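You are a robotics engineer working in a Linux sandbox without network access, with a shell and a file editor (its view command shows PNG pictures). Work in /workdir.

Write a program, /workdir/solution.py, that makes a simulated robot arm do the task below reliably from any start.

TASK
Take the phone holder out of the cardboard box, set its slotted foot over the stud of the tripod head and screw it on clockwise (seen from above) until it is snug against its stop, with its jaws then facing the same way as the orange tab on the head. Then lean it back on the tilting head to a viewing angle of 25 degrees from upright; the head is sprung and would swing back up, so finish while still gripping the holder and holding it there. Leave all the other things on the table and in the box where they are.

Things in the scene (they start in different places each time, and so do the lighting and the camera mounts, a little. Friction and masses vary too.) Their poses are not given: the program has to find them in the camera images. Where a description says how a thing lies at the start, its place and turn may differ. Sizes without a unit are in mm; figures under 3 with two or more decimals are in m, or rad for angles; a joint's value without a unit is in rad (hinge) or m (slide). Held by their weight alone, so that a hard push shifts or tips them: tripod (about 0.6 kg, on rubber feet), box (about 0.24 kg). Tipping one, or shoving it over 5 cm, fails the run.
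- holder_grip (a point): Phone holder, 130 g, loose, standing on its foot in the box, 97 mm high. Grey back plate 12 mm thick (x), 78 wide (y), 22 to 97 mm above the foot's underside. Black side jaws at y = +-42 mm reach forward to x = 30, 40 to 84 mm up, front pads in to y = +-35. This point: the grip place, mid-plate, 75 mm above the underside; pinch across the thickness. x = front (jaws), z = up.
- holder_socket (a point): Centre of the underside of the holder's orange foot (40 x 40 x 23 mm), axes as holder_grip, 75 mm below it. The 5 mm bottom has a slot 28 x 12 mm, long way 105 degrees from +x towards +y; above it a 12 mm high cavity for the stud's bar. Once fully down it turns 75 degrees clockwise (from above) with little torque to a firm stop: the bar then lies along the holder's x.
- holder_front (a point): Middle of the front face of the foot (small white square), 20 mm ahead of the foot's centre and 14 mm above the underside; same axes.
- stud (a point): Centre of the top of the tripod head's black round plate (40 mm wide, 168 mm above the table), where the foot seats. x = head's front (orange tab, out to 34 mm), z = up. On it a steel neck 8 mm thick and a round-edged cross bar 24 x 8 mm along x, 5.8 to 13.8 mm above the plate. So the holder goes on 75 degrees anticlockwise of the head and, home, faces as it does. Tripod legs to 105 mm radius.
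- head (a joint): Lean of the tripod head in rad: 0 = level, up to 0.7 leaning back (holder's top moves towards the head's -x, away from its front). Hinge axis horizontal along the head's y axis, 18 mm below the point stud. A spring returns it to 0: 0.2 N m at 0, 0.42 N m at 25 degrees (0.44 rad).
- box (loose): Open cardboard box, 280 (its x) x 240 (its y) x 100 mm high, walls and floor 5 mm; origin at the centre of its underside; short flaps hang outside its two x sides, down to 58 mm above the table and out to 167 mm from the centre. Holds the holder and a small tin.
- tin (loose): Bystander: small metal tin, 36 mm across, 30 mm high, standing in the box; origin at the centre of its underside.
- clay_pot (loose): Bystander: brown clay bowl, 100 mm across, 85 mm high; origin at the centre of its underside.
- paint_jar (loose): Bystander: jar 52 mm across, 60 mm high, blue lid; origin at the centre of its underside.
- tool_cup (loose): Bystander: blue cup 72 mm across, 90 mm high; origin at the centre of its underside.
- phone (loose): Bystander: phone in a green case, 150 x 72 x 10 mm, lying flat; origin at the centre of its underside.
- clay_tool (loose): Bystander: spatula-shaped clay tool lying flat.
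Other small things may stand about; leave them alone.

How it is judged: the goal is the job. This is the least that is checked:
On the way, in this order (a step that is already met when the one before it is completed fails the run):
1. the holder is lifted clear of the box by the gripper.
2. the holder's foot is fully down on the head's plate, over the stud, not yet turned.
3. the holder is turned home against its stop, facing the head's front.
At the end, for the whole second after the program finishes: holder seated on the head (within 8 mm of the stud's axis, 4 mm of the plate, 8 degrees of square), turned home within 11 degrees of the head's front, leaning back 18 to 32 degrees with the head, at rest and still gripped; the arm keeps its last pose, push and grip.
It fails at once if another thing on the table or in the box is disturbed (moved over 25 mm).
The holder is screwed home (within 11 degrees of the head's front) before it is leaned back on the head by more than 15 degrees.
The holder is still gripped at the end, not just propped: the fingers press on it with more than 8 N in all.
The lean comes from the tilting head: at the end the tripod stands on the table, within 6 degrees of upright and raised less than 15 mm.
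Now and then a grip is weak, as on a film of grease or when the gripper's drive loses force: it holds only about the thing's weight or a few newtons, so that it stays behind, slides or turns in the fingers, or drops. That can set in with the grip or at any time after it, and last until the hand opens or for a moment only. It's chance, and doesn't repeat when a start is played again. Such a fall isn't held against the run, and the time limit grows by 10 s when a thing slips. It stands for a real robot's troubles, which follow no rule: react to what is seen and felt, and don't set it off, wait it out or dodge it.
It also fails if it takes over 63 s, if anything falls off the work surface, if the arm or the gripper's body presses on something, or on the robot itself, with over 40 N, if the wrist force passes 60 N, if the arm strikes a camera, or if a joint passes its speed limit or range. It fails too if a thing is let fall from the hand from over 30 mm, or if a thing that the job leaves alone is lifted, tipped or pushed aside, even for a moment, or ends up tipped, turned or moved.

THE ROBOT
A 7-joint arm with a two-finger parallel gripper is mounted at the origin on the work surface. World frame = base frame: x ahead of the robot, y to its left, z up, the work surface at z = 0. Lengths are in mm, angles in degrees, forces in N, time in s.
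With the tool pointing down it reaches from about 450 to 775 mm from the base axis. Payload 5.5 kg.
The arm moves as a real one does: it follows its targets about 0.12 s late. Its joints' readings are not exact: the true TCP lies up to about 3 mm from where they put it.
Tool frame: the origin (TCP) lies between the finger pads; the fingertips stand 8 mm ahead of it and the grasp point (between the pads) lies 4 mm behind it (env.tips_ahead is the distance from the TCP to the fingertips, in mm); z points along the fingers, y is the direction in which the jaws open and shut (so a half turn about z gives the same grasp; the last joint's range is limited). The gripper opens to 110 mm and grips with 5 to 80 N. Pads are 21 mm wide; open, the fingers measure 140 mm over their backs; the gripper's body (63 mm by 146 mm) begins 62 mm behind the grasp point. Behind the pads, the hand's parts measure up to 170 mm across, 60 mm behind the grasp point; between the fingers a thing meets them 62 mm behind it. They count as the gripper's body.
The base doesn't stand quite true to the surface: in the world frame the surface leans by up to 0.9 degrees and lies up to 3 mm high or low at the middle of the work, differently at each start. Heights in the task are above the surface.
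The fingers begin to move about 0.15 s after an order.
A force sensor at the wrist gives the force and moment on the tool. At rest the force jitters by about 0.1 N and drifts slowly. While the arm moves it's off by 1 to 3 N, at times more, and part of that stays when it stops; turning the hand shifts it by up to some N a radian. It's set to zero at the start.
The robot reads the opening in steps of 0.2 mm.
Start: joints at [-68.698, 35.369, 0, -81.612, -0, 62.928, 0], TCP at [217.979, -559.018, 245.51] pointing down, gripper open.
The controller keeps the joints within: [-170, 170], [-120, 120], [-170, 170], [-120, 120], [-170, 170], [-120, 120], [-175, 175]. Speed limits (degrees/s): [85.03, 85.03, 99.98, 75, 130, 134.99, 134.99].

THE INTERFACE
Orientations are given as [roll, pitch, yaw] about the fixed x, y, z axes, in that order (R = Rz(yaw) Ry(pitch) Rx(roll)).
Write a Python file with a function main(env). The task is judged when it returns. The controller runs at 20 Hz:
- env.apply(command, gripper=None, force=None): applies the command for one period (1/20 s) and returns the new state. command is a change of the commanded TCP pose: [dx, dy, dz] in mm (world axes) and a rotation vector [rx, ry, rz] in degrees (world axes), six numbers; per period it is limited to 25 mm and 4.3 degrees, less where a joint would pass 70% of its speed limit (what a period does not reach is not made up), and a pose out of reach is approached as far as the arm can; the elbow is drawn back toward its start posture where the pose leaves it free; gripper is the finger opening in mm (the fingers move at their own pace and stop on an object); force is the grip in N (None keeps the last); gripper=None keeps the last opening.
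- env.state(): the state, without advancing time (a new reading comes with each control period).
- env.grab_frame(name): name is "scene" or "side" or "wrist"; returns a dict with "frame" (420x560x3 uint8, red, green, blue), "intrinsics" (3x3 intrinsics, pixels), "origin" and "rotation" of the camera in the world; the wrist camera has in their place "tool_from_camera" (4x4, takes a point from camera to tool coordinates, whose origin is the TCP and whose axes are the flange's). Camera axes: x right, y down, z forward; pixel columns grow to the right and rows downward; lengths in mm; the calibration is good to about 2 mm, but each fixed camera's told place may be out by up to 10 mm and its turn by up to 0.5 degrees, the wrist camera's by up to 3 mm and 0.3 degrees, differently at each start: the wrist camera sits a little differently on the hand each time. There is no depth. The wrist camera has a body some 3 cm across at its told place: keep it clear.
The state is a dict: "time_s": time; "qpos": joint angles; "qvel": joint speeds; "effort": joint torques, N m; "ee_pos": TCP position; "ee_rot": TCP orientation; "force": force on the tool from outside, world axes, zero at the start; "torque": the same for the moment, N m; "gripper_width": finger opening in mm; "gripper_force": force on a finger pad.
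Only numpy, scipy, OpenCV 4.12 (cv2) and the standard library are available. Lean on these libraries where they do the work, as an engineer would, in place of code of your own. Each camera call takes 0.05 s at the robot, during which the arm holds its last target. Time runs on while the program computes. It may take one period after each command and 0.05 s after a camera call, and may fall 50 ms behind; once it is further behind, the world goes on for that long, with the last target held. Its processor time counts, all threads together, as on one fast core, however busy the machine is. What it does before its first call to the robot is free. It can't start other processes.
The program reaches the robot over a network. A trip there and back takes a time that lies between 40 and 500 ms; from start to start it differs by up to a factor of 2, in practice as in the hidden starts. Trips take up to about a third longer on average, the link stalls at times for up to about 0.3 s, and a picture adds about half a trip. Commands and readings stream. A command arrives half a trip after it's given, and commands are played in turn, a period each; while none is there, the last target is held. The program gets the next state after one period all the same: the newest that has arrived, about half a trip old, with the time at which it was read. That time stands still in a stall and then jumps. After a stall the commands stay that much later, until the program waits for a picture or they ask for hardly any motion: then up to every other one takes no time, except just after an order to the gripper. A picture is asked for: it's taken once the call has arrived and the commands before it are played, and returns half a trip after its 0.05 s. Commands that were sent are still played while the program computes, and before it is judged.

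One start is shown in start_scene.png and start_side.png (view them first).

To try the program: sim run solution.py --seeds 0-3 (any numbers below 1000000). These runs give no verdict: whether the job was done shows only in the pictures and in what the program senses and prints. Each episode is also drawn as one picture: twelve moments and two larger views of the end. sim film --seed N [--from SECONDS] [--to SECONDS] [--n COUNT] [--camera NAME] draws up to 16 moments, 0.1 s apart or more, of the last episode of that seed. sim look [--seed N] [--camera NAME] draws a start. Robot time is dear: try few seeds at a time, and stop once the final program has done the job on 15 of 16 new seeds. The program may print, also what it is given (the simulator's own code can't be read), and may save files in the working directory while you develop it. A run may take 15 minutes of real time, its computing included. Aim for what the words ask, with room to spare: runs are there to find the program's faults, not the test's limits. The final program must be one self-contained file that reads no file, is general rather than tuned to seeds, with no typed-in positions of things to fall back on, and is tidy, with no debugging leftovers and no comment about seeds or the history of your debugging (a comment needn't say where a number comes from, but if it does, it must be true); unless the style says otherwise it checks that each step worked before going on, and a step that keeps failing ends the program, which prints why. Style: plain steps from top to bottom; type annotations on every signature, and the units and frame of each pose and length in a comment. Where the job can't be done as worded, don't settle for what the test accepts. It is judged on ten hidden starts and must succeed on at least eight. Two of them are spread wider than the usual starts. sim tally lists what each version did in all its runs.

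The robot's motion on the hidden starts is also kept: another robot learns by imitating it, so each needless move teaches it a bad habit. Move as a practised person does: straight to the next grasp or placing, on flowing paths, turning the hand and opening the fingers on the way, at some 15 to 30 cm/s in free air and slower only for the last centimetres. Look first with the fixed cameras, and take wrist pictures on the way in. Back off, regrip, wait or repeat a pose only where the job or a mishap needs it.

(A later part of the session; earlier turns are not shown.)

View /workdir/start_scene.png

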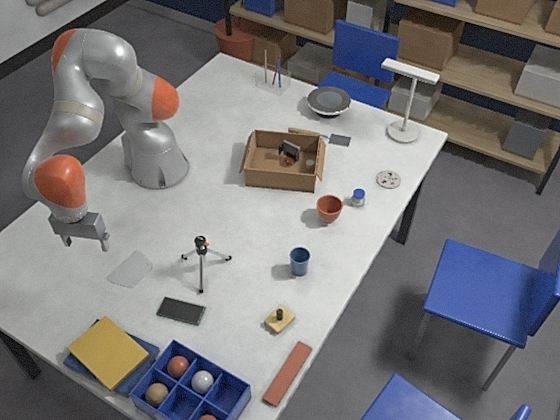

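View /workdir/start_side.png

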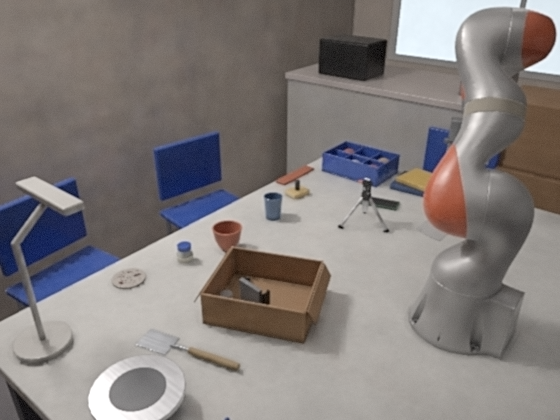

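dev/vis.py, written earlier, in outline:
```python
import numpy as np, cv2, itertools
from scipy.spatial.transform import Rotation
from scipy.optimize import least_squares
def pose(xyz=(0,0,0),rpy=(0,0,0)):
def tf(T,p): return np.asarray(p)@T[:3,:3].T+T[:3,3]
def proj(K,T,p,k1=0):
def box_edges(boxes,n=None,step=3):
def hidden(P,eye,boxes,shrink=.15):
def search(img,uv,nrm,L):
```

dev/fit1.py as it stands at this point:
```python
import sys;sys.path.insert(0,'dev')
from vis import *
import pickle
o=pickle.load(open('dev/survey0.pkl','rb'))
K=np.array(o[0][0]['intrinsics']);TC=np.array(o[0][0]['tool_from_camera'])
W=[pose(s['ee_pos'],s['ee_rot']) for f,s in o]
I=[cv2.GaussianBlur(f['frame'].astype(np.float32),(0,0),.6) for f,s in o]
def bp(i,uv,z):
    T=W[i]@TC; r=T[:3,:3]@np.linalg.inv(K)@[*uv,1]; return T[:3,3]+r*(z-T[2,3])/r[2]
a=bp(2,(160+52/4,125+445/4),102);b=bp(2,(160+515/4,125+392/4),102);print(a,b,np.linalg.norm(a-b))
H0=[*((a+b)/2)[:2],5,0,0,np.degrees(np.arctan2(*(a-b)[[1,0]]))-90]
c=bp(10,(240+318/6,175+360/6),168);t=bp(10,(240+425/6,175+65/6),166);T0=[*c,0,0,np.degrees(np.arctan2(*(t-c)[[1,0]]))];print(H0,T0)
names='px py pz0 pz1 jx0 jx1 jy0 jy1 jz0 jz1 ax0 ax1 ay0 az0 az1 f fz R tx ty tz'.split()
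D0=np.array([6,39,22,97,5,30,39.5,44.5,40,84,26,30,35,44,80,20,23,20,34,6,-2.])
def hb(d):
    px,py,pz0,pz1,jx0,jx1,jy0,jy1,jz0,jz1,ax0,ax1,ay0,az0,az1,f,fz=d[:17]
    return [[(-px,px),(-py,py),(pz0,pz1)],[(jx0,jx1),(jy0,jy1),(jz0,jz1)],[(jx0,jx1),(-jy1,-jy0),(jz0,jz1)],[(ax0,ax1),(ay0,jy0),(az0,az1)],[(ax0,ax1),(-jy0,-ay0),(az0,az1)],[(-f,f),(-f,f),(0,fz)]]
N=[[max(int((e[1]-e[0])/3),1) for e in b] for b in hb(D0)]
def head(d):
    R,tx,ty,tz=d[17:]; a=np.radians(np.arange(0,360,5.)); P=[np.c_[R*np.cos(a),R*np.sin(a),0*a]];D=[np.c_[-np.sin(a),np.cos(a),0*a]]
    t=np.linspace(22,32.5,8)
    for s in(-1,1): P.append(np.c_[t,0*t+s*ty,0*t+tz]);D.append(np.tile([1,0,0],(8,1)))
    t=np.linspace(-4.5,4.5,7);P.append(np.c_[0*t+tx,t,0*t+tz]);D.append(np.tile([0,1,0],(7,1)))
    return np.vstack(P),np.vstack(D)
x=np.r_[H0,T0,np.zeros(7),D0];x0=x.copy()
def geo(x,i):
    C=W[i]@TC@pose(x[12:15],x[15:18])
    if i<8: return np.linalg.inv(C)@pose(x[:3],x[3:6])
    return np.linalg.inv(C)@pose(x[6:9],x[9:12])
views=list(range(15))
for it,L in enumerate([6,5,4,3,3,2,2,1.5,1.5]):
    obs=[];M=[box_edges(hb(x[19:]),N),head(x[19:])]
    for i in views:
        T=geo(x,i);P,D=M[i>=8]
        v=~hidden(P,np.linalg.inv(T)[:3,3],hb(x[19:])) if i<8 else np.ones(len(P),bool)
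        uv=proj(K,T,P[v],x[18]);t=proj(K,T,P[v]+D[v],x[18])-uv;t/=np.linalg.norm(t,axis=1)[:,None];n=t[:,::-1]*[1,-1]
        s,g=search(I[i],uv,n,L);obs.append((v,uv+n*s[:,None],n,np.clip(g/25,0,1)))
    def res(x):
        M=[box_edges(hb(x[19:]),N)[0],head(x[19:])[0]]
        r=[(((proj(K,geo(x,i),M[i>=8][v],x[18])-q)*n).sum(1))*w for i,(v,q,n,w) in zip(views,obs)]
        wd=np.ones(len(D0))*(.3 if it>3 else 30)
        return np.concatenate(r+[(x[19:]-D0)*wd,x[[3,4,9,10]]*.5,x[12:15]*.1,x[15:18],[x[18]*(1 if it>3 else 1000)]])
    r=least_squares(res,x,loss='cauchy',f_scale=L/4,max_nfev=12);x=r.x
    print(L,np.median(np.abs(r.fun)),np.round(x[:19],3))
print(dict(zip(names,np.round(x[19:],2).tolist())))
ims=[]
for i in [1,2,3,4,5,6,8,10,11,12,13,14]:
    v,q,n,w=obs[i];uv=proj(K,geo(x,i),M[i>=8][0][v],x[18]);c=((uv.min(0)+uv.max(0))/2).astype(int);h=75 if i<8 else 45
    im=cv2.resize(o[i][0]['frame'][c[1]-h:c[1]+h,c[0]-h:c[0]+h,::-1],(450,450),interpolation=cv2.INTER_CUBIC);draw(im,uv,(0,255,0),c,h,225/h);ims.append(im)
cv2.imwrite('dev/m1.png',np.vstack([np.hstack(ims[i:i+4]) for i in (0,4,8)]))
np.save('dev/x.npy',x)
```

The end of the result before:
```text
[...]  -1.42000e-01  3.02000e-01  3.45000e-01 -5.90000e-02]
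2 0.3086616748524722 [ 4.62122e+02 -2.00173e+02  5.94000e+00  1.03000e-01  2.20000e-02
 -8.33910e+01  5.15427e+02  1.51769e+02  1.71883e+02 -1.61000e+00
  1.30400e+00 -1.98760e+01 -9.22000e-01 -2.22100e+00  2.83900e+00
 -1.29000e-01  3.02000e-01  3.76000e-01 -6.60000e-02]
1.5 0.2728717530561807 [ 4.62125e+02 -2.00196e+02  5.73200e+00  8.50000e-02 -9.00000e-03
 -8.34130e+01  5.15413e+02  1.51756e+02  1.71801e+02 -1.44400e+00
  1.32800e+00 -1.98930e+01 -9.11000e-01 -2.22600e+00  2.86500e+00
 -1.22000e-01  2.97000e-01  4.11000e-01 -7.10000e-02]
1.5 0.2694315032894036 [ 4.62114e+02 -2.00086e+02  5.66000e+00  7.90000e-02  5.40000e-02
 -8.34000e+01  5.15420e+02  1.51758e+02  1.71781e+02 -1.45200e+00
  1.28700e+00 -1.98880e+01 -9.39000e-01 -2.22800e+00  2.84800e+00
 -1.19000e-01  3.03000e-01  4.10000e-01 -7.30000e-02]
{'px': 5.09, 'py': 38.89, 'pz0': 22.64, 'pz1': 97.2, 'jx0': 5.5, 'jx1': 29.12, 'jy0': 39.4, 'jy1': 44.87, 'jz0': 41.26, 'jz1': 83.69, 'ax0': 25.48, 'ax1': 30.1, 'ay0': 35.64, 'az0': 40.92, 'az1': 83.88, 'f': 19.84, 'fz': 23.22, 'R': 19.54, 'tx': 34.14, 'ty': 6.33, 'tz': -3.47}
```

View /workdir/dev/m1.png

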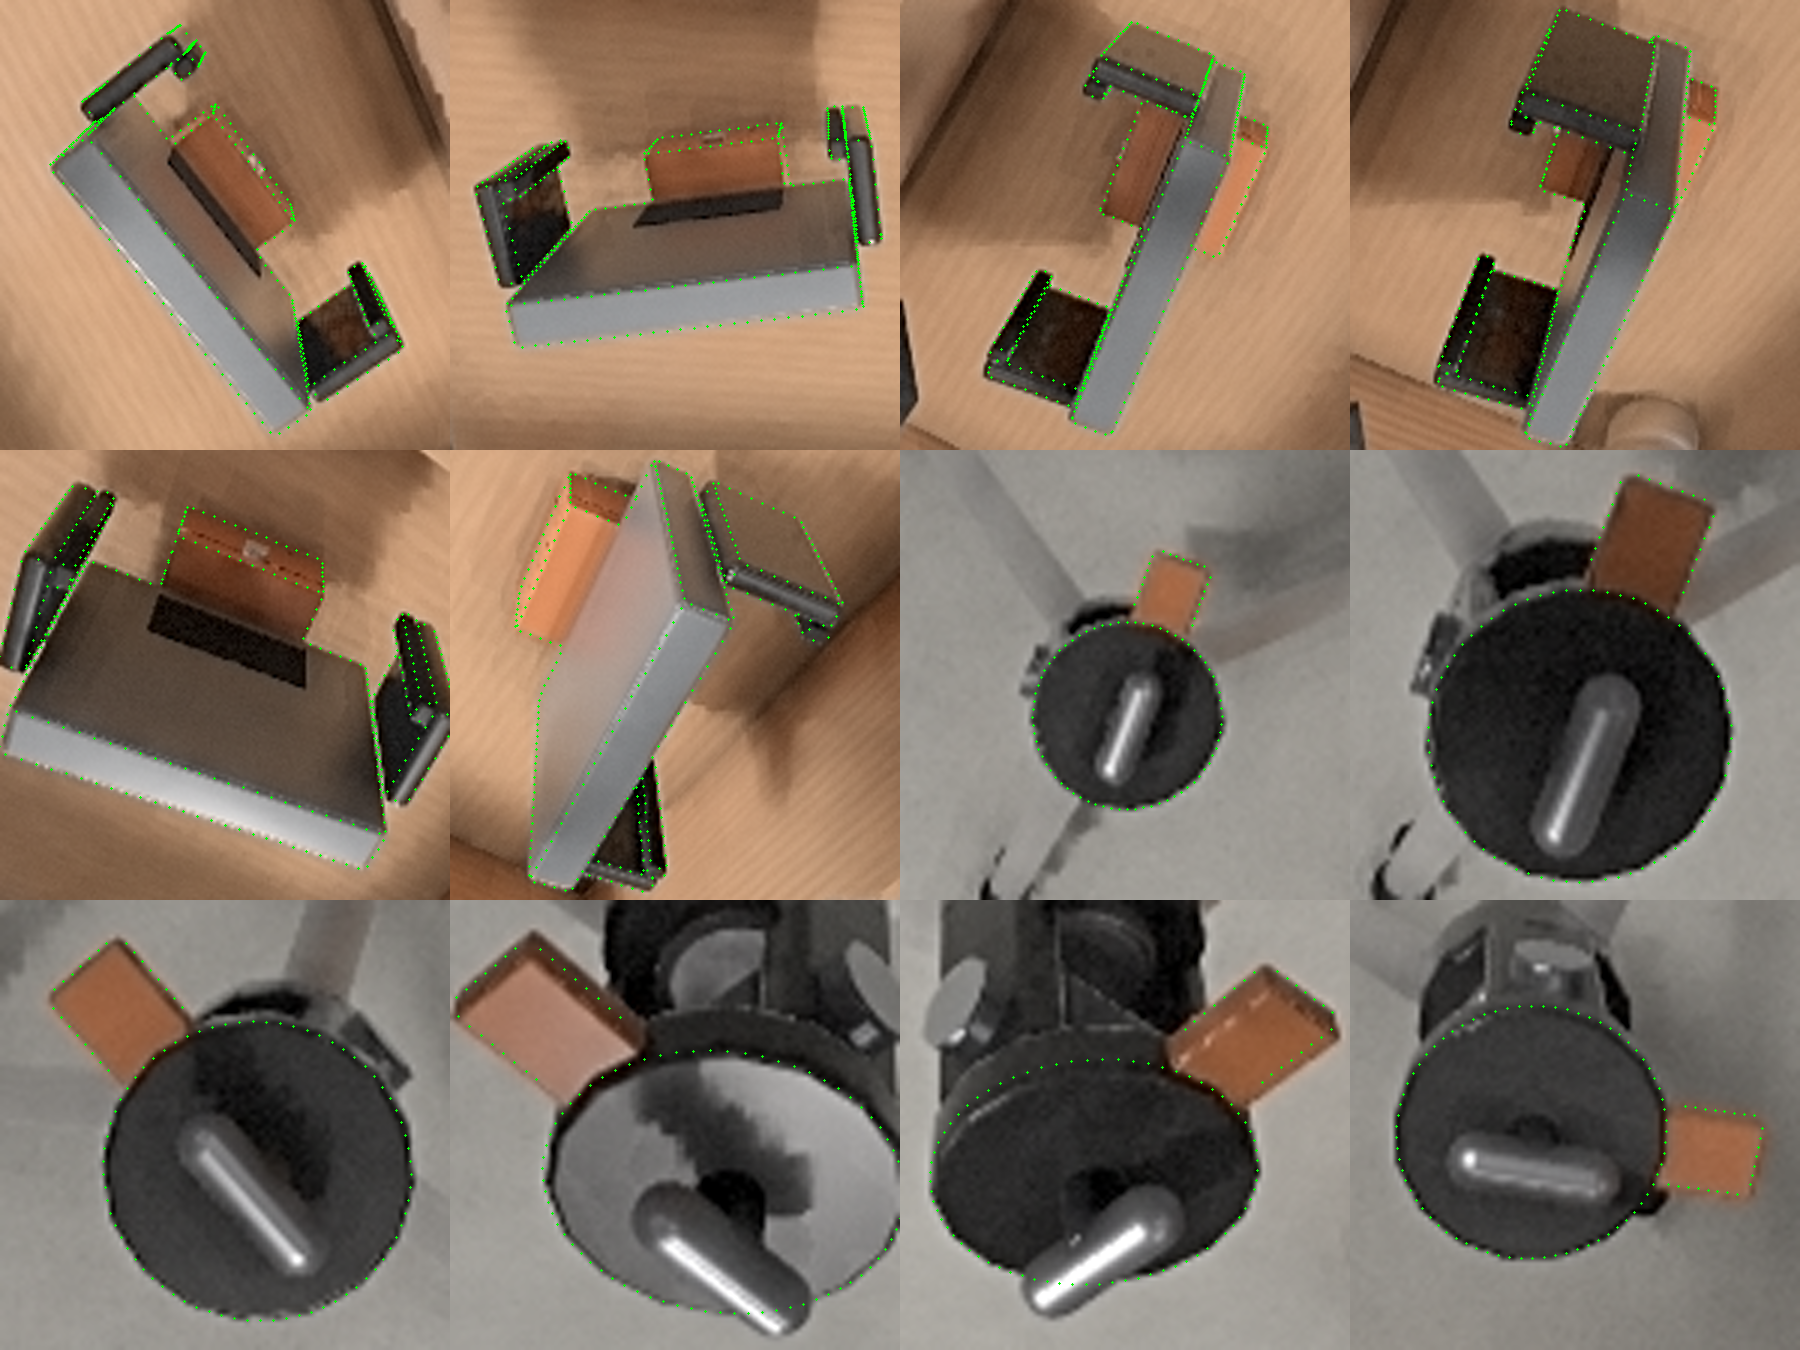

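```bash
cd /workdir; cat > dev/dist.py <<'E'
import sys;sys.path.insert(0,'dev')
from vis import *
import pickle
np.set_printoptions(suppress=True,precision=3)
o=pickle.load(open('dev/survey0.pkl','rb'))
def k_of(img,K,a,b,L=6):
    I=cv2.GaussianBlur(img.astype(np.float32),(0,0),.8);a=np.array(a,float);b=np.array(b,float)
    uv=a+np.linspace(0,1,80)[:,None]*(b-a);t=(b-a)/np.linalg.norm(b-a);n=np.tile(t[::-1]*[1,-1],(80,1))
    s,g=search(I,uv,n,L);q=uv+n*s[:,None]
    def res(x):
        u=cv2.undistortPoints(q[:,None],K,np.array([x[0],0,0,0]),P=K)[:,0]
        return (u-a)@n[0]-x[1]-x[2]*((u-a)@t)/100
    r=least_squares(res,[0,0,0],loss='cauchy',f_scale=.3);return r.x[0],np.median(abs(r.fun))
K=np.array(o[0][0]['intrinsics'])
for i in (0,1,2,7,8,10,12): print(i,k_of(o[i][0]['frame'],K,(60,356),(410,357),4))
print(k_of(o[2][0]['frame'],K,(3,82),(445,114),4),k_of(o[4][0]['frame'],K,(330,5),(540,205),4))
for k in range(4):
    f=pickle.load(open(f'dev/d0/{k}.pkl','rb'))['wrist'];print(k,k_of(f['frame'],K,(60,353),(405,354),5))
f=pickle.load(open(f'dev/fix/1.pkl','rb'))['scene'];print(k_of(f['frame'],np.array(f['intrinsics']),(437,142),(283,412),5),k_of(f['frame'],np.array(f['intrinsics']),(220,59),(430,132),4))
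cv2.imwrite('dev/m1.png',cv2.resize(o[10][0]['frame'][230:,:,::-1],None,fx=3,fy=3,interpolation=cv2.INTER_CUBIC))
E
python3 dev/dist.py
```

View /workdir/dev/m1.png

```text
0 (np.float64(-0.0018098174191009668), np.float64(0.09155367226124395))
1 (np.float64(0.0065655743201604696), np.float64(0.1270470784296559))
2 (np.float64(-0.0006380844634024113), np.float64(0.12948702428895142))
7 (np.float64(-0.0020777582804072238), np.float64(0.08425757860253891))
8 (np.float64(0.00031359020430395113), np.float64(0.10113920333639737))
10 (np.float64(0.00017017684827114218), np.float64(0.0956407087108691))
12 (np.float64(0.0013977424379318418), np.float64(0.17287479864754318))
(np.float64(0.020858308551742047), np.float64(0.22220953171636393)) (np.float64(-0.04953994438437957), np.float64(0.3635105080436185))
0 (np.float64(0.0013883315420356738), np.float64(0.07915551481745994))
1 (np.float64(-0.001006402430203886), np.float64(0.07371841470947718))
2 (np.float64(1.3414040717618454e-05), np.float64(0.10293421693862634))
3 (np.float64(-0.9996638698604355), np.float64(0.08298578536379864))
(np.float64(0.03515081611886399), np.float64(0.08672868564020231)) (np.float64(-0.01485454519162351), np.float64(0.062003723879079486))
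```

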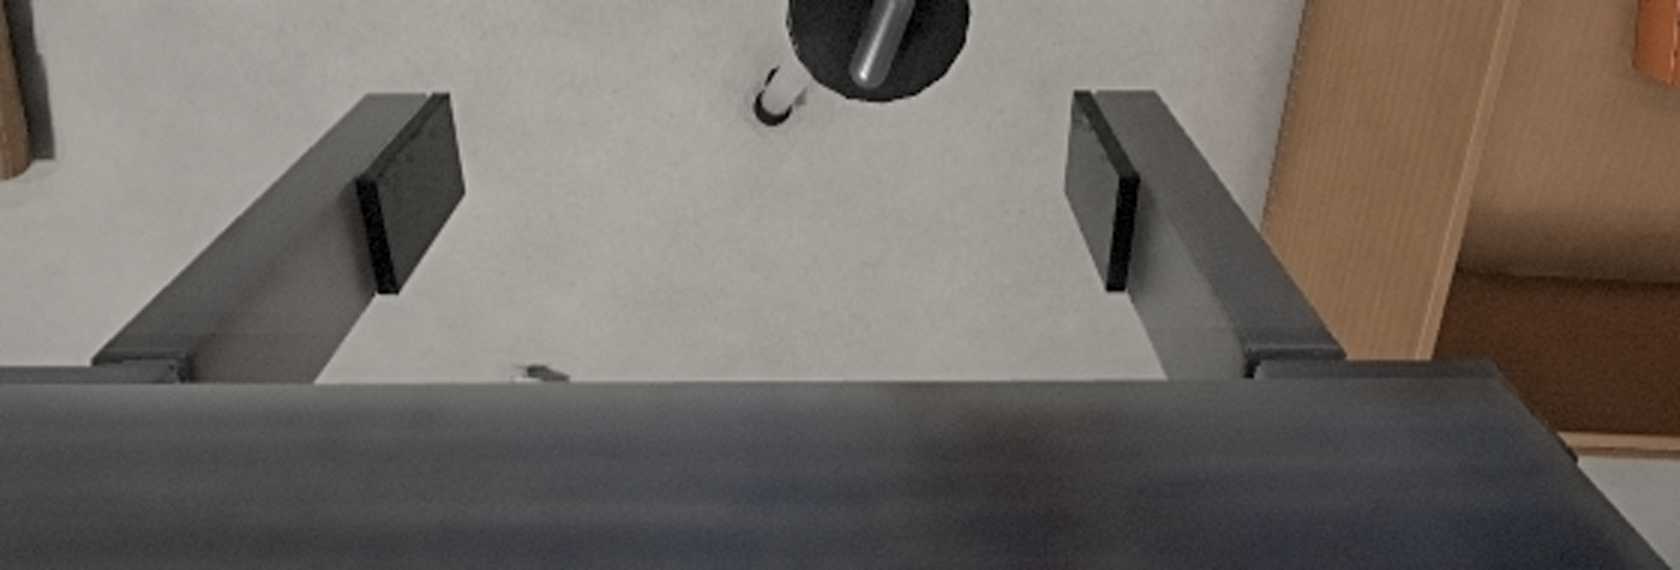

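```bash
cd /workdir; cat > dev/fit2.py <<'E'
import re
s=open('dev/fit1.py').read()
s=s.replace("[x[18]*(1 if it>3 else 1000)]","[x[18]*1e4]").replace("print(L,","np.set_printoptions(suppress=True);it==8 and print(L,")
exec(s)
# fingers
C=TC@pose(x[12:15],x[15:18]); w=o[10][1]['gripper_width']/2
def fb(d):
    hx,pt,ft,z1,pz0,fz0,fx=d
    return [[(-hx,hx),sorted((s*w,s*(w+pt))),(pz0,z1)] for s in(-1,1)]+[[(-fx,fx),sorted((s*(w+pt),s*(w+ft))),(fz0,z1)] for s in(-1,1)]
d=np.array([10.5,3,15,8,-22,-48,10.5]);N=[[max(int((e[1]-e[0])/2),1) for e in b] for b in fb(d)]
y=np.r_[d,0,0,0]
for L in (6,4,3,2,2):
    T=np.linalg.inv(pose(y[7:])@C);P,D=box_edges(fb(y[:7]),N);v=~hidden(P,C[:3,3],fb(y[:7]))&(proj(K,T,P)[:,1]<343)
    uv=proj(K,T,P[v]);t=proj(K,T,P[v]+D[v])-uv;t/=np.linalg.norm(t,axis=1)[:,None];n=t[:,::-1]*[1,-1]
    s,g=search(I[10],uv,n,L);q=uv+n*s[:,None]
    r=least_squares(lambda y:np.r_[((proj(K,np.linalg.inv(pose(y[7:])@C),box_edges(fb(y[:7]),N)[0][v])-q)*n).sum(1)*np.clip(g/20,0,1),(y[:7]-d)*[10,.1,.1,10,.1,.1,.1]],y,loss='cauchy',f_scale=L/4);y=r.x
    print(np.round(y,2),np.median(abs(r.fun)))
im=cv2.resize(o[10][0]['frame'][230:,:,::-1],None,fx=3,fy=3,interpolation=cv2.INTER_CUBIC);draw(im,uv,(0,255,0),np.array([0,230]),0,3);cv2.imwrite('dev/m1.png',im)
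E
python3 dev/fit2.py
cat > dev/coarse.py <<'E'
import sys;sys.path.insert(0,'dev')
from vis import *
import pickle,time
np.set_printoptions(suppress=True,precision=1)
HOLDER=np.array([[(-5.5,5.5),(-39,39),(22,97)],[(5,29.5),(39.3,45),(41,84)],[(5,29.5),(-45,-39.3),(41,84)],[(25.5,30),(35.5,39.3),(41,84)],[(25.5,30),(-39.3,-35.5),(41,84)],[(-20,20),(-20,20),(0,23)]])
def corners(b): return np.array(list(itertools.product(*b)),float)
class View:
    def __init__(s,f):
        s.rgb=f['frame'].astype(np.float32);s.K=np.array(f['intrinsics']);s.T=pose(f['origin'],f['rotation']);s.Ti=np.linalg.inv(s.T);s.eye=s.T[:3,3]
    def project(s,p): return proj(s.K,s.Ti,p)
    def on_plane(s,uv,z):
        uv=np.asarray(uv,float);r=np.concatenate([(uv-s.K[:2,2])/s.K[0,0],np.ones_like(uv[...,:1])],-1)@s.T[:3,:3].T
        return s.eye+r*(z-s.eye[2])/r[...,2:]
BOX=np.vstack([corners([(-140,140),(-120,120),(0,100)]),corners([(-167,167),(-118,118),(58,59)])])
def find_box(v):
    rgb=cv2.GaussianBlur(v.rgb,(0,0),.8);hsv=cv2.cvtColor(rgb/255,cv2.COLOR_RGB2HSV)
    m=((hsv[...,0]>18)&(hsv[...,0]<45)&(hsv[...,1]>.27)).astype(np.uint8)
    area=np.zeros_like(m);cv2.fillConvexPoly(area,v.project([(130,-650,50),(880,-650,50),(880,680,50),(130,680,50)]).astype(np.int32),1)
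    m=cv2.morphologyEx(m&area,cv2.MORPH_OPEN,np.ones((5,5),np.uint8))
    n,lab,st,cen=cv2.connectedComponentsWithStats(m);i=1+st[1:,4].argmax()
    pts=np.argwhere(lab==i)[:,::-1];a=np.radians(np.arange(0,360,10));dirs=np.array([np.cos(a),np.sin(a)])
    sup=(pts@dirs).max(0)+1;c=v.on_plane(cen[i],50)
    f=lambda x:(v.project(tf(pose([x[0],x[1],0],[0,0,x[2]]),BOX))@dirs).max(0)-sup
    r=min((least_squares(f,[c[0],c[1],y],loss='soft_l1',max_nfev=10) for y in(-60,0,60)),key=lambda r:r.cost)
    return pose([r.x[0],r.x[1],0],[0,0,r.x[2]]),r.x,r.cost,np.median(rgb[lab==i],axis=0)
def holder_scores(v,B,card,yaws):
    rim=v.project(tf(B,[(-137,-117,100),(137,-117,100),(137,117,100),(-137,117,100)]))
    lo=rim.min(0).astype(int)-22;hi=rim.max(0).astype(int)+22
    rgb=v.rgb[lo[1]:hi[1],lo[0]:hi[0]]
    inside=np.zeros(rgb.shape[:2],np.uint8);cv2.fillConvexPoly(inside,np.round(rim-lo).astype(np.int32),1)
    warm=lambda c:(c[...,0]-c[...,2])/(c.sum(-1)+20)
    red=lambda c:(c[...,0]-c[...,1])/(c.sum(-1)+20)
    lum=rgb.sum(-1)/np.median(rgb.sum(-1)[inside>0])
    grey=np.clip((.62-warm(rgb)/warm(card))/.3,-1,1)
    dark=np.clip((.55-lum)/.25,-1,1)
    orange=np.clip((red(rgb)-red(card)-.05)/.05,-1,1)
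    ev=np.dstack([np.maximum(grey,dark*0+grey)-.4*np.maximum(dark,0)-np.clip(lum-1.3,0,1)*(grey>0),np.maximum(grey,dark)+.6*np.maximum(dark,0)-.6*(dark<-.5)*(grey>0),orange]).astype(np.float32)*inside[...,None]
    out=[]
    c=B[:3,3]+[0,0,5];c0=v.project(c+[0,0,60])
    for y in yaws:
        H=pose(c,[0,0,y]);t=np.zeros((41*4,41*4,3),np.uint8);e=tf(np.linalg.inv(H),v.eye)
        order=[5]+sorted([0,1,2,3,4],key=lambda i:HOLDER[i].mean(1)[:2]@e[:2]*1.0 if i else 0)
        order=[5]+([1,2,3,4,0] if e[0]<0 else [0,1,2,3,4])
        for i in order:
            q=(v.project(tf(H,corners(HOLDER[i])))-c0+20.5)*4-.5
            cv2.fillConvexPoly(t,cv2.convexHull(np.round(q).astype(np.int32)),[(255,0,0),(0,255,0),(0,0,255)][0 if i==0 else 2 if i==5 else 1])
        t=cv2.resize(t,(41,41),interpolation=cv2.INTER_AREA).astype(np.float32)/255
        _,s,_,at=cv2.minMaxLoc(cv2.matchTemplate(ev,t,cv2.TM_CCORR))
        out.append([s,*v.on_plane(lo+at+20,65)[:2]])
    return np.array(out),ev
def sample(img,uv):
    uv=uv.astype(np.float32);return cv2.remap(img,uv[...,0],uv[...,1],cv2.INTER_LINEAR)
def tripod_scores(v,G,yaws):
    g=np.log(cv2.GaussianBlur(v.rgb.mean(2),(0,0),.7)+15)
    el=lambda n:cv2.getStructuringElement(cv2.MORPH_ELLIPSE,(n,n))
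    foot=cv2.dilate(np.clip(cv2.morphologyEx(g,cv2.MORPH_BLACKHAT,el(9)),0,.8),el(3))
    head=cv2.blur(np.clip(cv2.morphologyEx(g,cv2.MORPH_BLACKHAT,el(21)),0,.8),(5,5))
    red=cv2.GaussianBlur((v.rgb[...,0]-v.rgb[...,1])/(v.rgb.sum(-1)+20),(0,0),.8)
    tab=cv2.dilate(np.clip(cv2.morphologyEx(red,cv2.MORPH_TOPHAT,el(7))*10,0,.8),el(3))
    at=lambda im,p:sample(im,v.project(G+p))
    h=(at(head,[0,0,125])+at(head,[0,0,150]))
    ring=lambda im,r,z:np.array([at(im,[r*np.cos(a),r*np.sin(a),z]) for a in np.radians(yaws)])
    f=ring(foot,98,7);n=len(yaws)
    return h+sum(np.roll(f,-k*n//6,0) for k in(1,3,5))+ring(tab,28,165)
if __name__=='__main__':
  ims=[];tims=[]
  for seed in range(24):
    d=pickle.load(open(f'dev/fix/{seed}.pkl','rb'));t0=time.process_time()
    V=[View(d[n]) for n in('scene','side')];yaws=np.arange(0,360,10.);S=[];bx=[]
    for v in V:
        B,x,c,card=find_box(v);s,ev=holder_scores(v,B,card,yaws);S.append(s);bx.append(np.r_[x,c])
    tot=S[0][:,0]+S[1][:,0]*.6;k=tot.argmax();t1=time.process_time()
    G=np.dstack([*np.meshgrid(np.arange(250,800,5.),np.arange(-550,550,5.),indexing='ij'),np.zeros((110,220))])
    TS=[tripod_scores(v,G,yaws) for v in V]
    from scipy.ndimage import maximum_filter
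    J=TS[0]+maximum_filter(TS[1],(1,13,13));a,i,j=np.unravel_index(J.argmax(),J.shape)
    sub=TS[1][a,max(i-6,0):i+7,max(j-6,0):j+7];i2,j2=np.unravel_index(sub.argmax(),sub.shape);p2=G[max(i-6,0)+i2,max(j-6,0)+j2]
    J2=J.max(0).copy();J2[max(i-12,0):i+12,max(j-12,0):j+12]=0
    tp=(G[i,j]+p2)/2;wr=tp[:2]-155*np.array([np.cos(np.radians(yaws[a])),np.sin(np.radians(yaws[a]))])
    print(seed,*bx,'| h',yaws[k],yaws[S[0][:,0].argmax()],yaws[S[1][:,0].argmax()],S[0][k,1:],S[1][k,1:],'m %.0f'%(tot[k]-tot[(k+np.arange(12,25))%36].max()),'| t',G[i,j,:2],p2[:2],yaws[a],'%.1f %.1f r%.0f b%.0f w%.0f'%(J.max(),J2.max(),np.hypot(*tp[:2]),np.degrees(np.arctan2(tp[1],tp[0])),np.hypot(*wr)),'%.2f %.2f'%(t1-t0,time.process_time()-t1))
    for v,s,p in zip(V,S,(G[i,j],p2)):
        H=pose([*s[k,1:],5],[0,0,yaws[k]]);c=v.project(tf(H,[0,0,50])).astype(int)
        im=cv2.resize(v.rgb[c[1]-25:c[1]+25,c[0]-25:c[0]+25,::-1].astype(np.uint8),(225,225),interpolation=cv2.INTER_CUBIC)
        P,D=box_edges(HOLDER,step=8);draw(im,v.project(tf(H,P[~hidden(P,tf(np.linalg.inv(H),v.eye),HOLDER)])),(0,255,0),c,25,4.5);ims.append(im)
        H=pose(p,[0,0,yaws[a]]);c=v.project(p+[0,0,60]).astype(int)
        im=cv2.resize(v.rgb[c[1]-50:c[1]+50,c[0]-50:c[0]+50,::-1].astype(np.uint8),(225,225),interpolation=cv2.INTER_CUBIC)
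        draw(im,v.project(tf(H,[(49,85,7),(49,-85,7),(-98,0,7),(0,0,168),(28,0,165)])),(0,255,0),c,50,2.25);tims.append(im)
  cv2.imwrite('dev/m2.png',np.vstack([np.hstack(ims[i:i+8]) for i in range(0,48,8)]))
  cv2.imwrite('dev/m3.png',np.vstack([np.hstack(tims[i:i+8]) for i in range(0,48,8)]))
E
OMP_NUM_THREADS=1 python3 dev/coarse.py
```

View /workdir/dev/m1.png

View /workdir/dev/m2.png

View /workdir/dev/m3.png

```text
[ 500.75704104 -192.91201879  102.        ] [ 423.00233139 -202.56278088  102.        ] 78.35133745842947
[np.float64(461.87968621699946), np.float64(-197.7373998344294), 5, 0, 0, np.float64(-82.92474425507163)] [np.float64(512.3695662626736), np.float64(150.99712785618513), np.float64(168.0), 0, 0, np.float64(-19.020872250617572)]
1.5 0.27141595761938103 [ 462.136 -200.119    5.658    0.115   -0.001  -83.308  515.456  151.755
  171.777   -1.275    1.364  -19.826   -0.883   -2.294    1.808   -0.129
    0.281    0.324   -0.   ]
{'px': 5.15, 'py': 38.92, 'pz0': 23.3, 'pz1': 97.1, 'jx0': 5.53, 'jx1': 29.17, 'jy0': 39.38, 'jy1': 44.85, 'jz0': 41.33, 'jz1': 83.45, 'ax0': 25.47, 'ax1': 29.96, 'ay0': 35.55, 'az0': 41.13, 'az1': 84.08, 'f': 19.83, 'fz': 23.42, 'R': 19.6, 'tx': 34.19, 'ty': 6.35, 'tz': -3.47}
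[ 10.47   2.73  14.49   8.   -22.2  -50.59  10.27   0.3   -0.2   -0.75] 0.32563865200848285
[ 10.35   2.92  14.71   8.   -22.27 -48.54  10.23   0.11  -0.2   -0.98] 0.25369245412117675
[ 10.2    3.04  14.78   8.   -22.61 -48.35  10.28  -0.02  -0.15  -1.07] 0.16723788476004112
[ 10.21   3.02  14.76   8.   -22.79 -48.33  10.3   -0.04  -0.14  -1.06] 0.11488873553599754
[ 10.22   3.02  14.77   8.   -22.82 -48.32  10.3   -0.05  -0.13  -1.06] 0.1162770299002499
0 [ 450.9 -138.6   -5.9  107.3] [ 462.1 -142.5   -4.2   47.7] | h 270.0 280.0 270.0 [ 445.7 -183.2] [ 448.2 -178.2] m 55 | t [500. 170.] [500. 170.] 340.0 7.2 4.3 r528 b19 w419 0.23 0.26
1 [566.  268.7 -15.8  38.2] [564.6 265.2 -15.7  47.7] | h 100.0 100.0 90.0 [520.8 268.7] [518.1 262.5] m 154 | t [ 560. -215.] [ 550. -210.] 20.0 7.8 4.1 r594 b-21 w488 0.22 0.25
2 [470.8 -82.3   7.4  52.2] [489.1 -92.5   8.9  50.4] | h 210.0 210.0 210.0 [ 512.1 -120.9] [ 520.5 -121. ] m 182 | t [530. 205.] [550. 200.] 340.0 8.8 4.4 r577 b21 w470 0.22 0.25
3 [387.8 260.4  18.6  35. ] [379.9 263.1  14.3  46.3] | h 240.0 240.0 240.0 [397.1 285. ] [397.3 297. ] m 236 | t [ 510. -150.] [ 505. -145.] 0.0 7.7 4.3 r529 b-16 w382 0.23 0.26
4 [ 408.1 -148.8  -81.4  167.6] [ 418.8 -173.1  -88.7   63. ] | h 170.0 170.0 170.0 [ 373. -189.] [ 399.6 -196.3] m 87 | t [420. 205.] [435. 205.] 340.0 7.3 3.3 r474 b26 w382 0.21 0.23
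5 [547.7 209.1   4.7  39.7] [558.  218.7   2.6  40.7] | h 170.0 220.0 170.0 [693.7 288.5] [612.8 208.4] m 146 | t [ 395. -280.] [ 390. -250.] 350.0 8.1 4.7 r474 b-34 w338 0.21 0.26
6 [ 481.2 -237.     9.9   75.8] [ 496.8 -260.7   11.    19.9] | h 180.0 180.0 190.0 [ 463.2 -243.8] [ 475.9 -267.1] m 138 | t [375. 295.] [390. 280.] 350.0 7.4 4.1 r479 b37 w389 0.21 0.25
7 [395.5 207.6  22.4  51. ] [413.2 189.   22.5  61.6] | h 140.0 140.0 140.0 [423.3 225.9] [440.2 202.4] m 44 | t [465. -90.] [465. -75.] 350.0 7.1 3.9 r472 b-10 w317 0.20 0.25
8 [ 637.8 -317.3  -12.5   98.1] [ 635.7 -340.5  -16.7   28.4] | h 320.0 320.0 330.0 [ 610.8 -276.3] [ 598.3 -292.5] m 21 | t [485. 290.] [465. 290.] 10.0 7.0 3.4 r557 b31 w416 0.21 0.25
9 [473.9 239.6  24.6  40.2] [475.  246.1  24.9  96.5] | h 150.0 230.0 140.0 [513.5 170. ] [500.2 205.5] m 30 | t [ 450. -240.] [ 450. -210.] 10.0 7.7 4.4 r503 b-27 w390 0.20 0.27
10 [ 575.  -108.1  119.5  594.8] [ 562.9 -166.1  -86.8   74.6] | h 120.0 120.0 120.0 [ 532.5 -139.9] [ 517.8 -141.1] m 25 | t [440. 200.] [430. 195.] 350.0 5.7 2.9 r478 b24 w361 0.19 0.26
11 [ 342.1 -254.8  -28.8   39.6] [ 370.5 -250.5  -30.8   31. ] | h 220.0 220.0 220.0 [ 341.1 -266.9] [ 280.8 -469.4] m 89 | t [430. 290.] [450. 315.] 340.0 7.3 4.5 r534 b35 w462 0.21 0.25
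12 [496.1 219.4 -18.4  57.8] [494.5 231.5 -19.8  29.2] | h 10.0 10.0 10.0 [529.9 226.2] [529.9 236.7] m 131 | t [ 410. -175.] [ 405. -160.] 350.0 7.6 4.0 r441 b-22 w291 0.22 0.27
13 [623.3 278.1 -12.   44.9] [617.5 273.5 -13.2  36.4] | h 190.0 210.0 190.0 [775.9 226.5] [613.2 272.4] m 133 | t [ 525. -185.] [ 510. -175.] 350.0 8.6 5.0 r548 b-19 w396 0.22 0.26
14 [577.5 288.5  -9.8 105.6] [594.4 255.4 -11.2  32.6] | h 50.0 50.0 50.0 [551.3 309.6] [565. 290.] m 57 | t [ 415. -270.] [ 430. -285.] 10.0 7.1 3.6 r505 b-33 w407 0.24 0.24
15 [ 487.2 -250.7   13.6   67.1] [ 463.3 -242.5  -85.    62.9] | h 270.0 270.0 210.0 [ 435.4 -249.8] [519.9 -43.7] m 135 | t [400. 270.] [385. 280.] 340.0 8.2 4.4 r479 b35 w411 0.20 0.25
16 [599.6 248.7  -1.6  41.1] [610.7 222.9  -2.6  34.2] | h 70.0 70.0 70.0 [657.7 259.2] [667.3 231.3] m 243 | t [ 395. -190.] [ 405. -215.] 350.0 8.0 4.3 r448 b-27 w303 0.23 0.25
17 [ 502.9 -224.4   10.    58.7] [ 514.1 -238.6   10.2   81.8] | h 180.0 180.0 180.0 [ 465.5 -195. ] [ 465.8 -202.9] m 131 | t [520.  90.] [520.  80.] 350.0 7.3 4.1 r527 b9 w384 0.20 0.25
18 [405.4 293.   -6.8  52.7] [391.2 298.6  -6.8  41.4] | h 80.0 100.0 70.0 [431.4 328.2] [413.  320.1] m 180 | t [ 415. -270.] [ 395. -250.] 340.0 7.6 4.4 r481 b-33 w332 0.22 0.23
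19 [535.2 237.  -22.6  31.7] [569.9 233.3 -23.2  34.1] | h 50.0 40.0 50.0 [502.7 253.6] [532.4 250.1] m 188 | t [ 535. -190.] [ 560. -180.] 340.0 7.8 4.8 r578 b-19 w423 0.20 0.23
20 [534.1 138.9   1.8  43.7] [533.5 142.3   2.   33.5] | h 170.0 160.0 190.0 [478.9 145.5] [481.4 144. ] m 195 | t [ 425. -175.] [ 435. -180.] 0.0 7.5 4.0 r465 b-22 w327 0.20 0.24
21 [ 527.7 -214.4  -33.8   16.2] [ 516.  -216.3  -35.1   29.5] | h 250.0 250.0 240.0 [ 543.2 -152.1] [ 536.2 -156.2] m 147 | t [425. 330.] [415. 325.] 340.0 8.7 4.8 r533 b38 w469 0.20 0.24
22 [465.7  84.9 -61.  163.1] [507.3  66.2  15.6  58.4] | h 60.0 180.0 60.0 [254.6 174.9] [430.3  87.2] m 46 | t [ 500. -165.] [ 505. -165.] 10.0 5.8 4.0 r529 b-18 w399 0.18 0.23
23 [ 481.8 -129.3  -18.7   39.4] [ 487.5 -131.3  -21.4   28.9] | h 240.0 250.0 240.0 [ 558.6 -109. ] [ 556.3 -112. ] m 154 | t [610. 220.] [605. 225.] 340.0 6.8 5.0 r647 b20 w538 0.21 0.24
```

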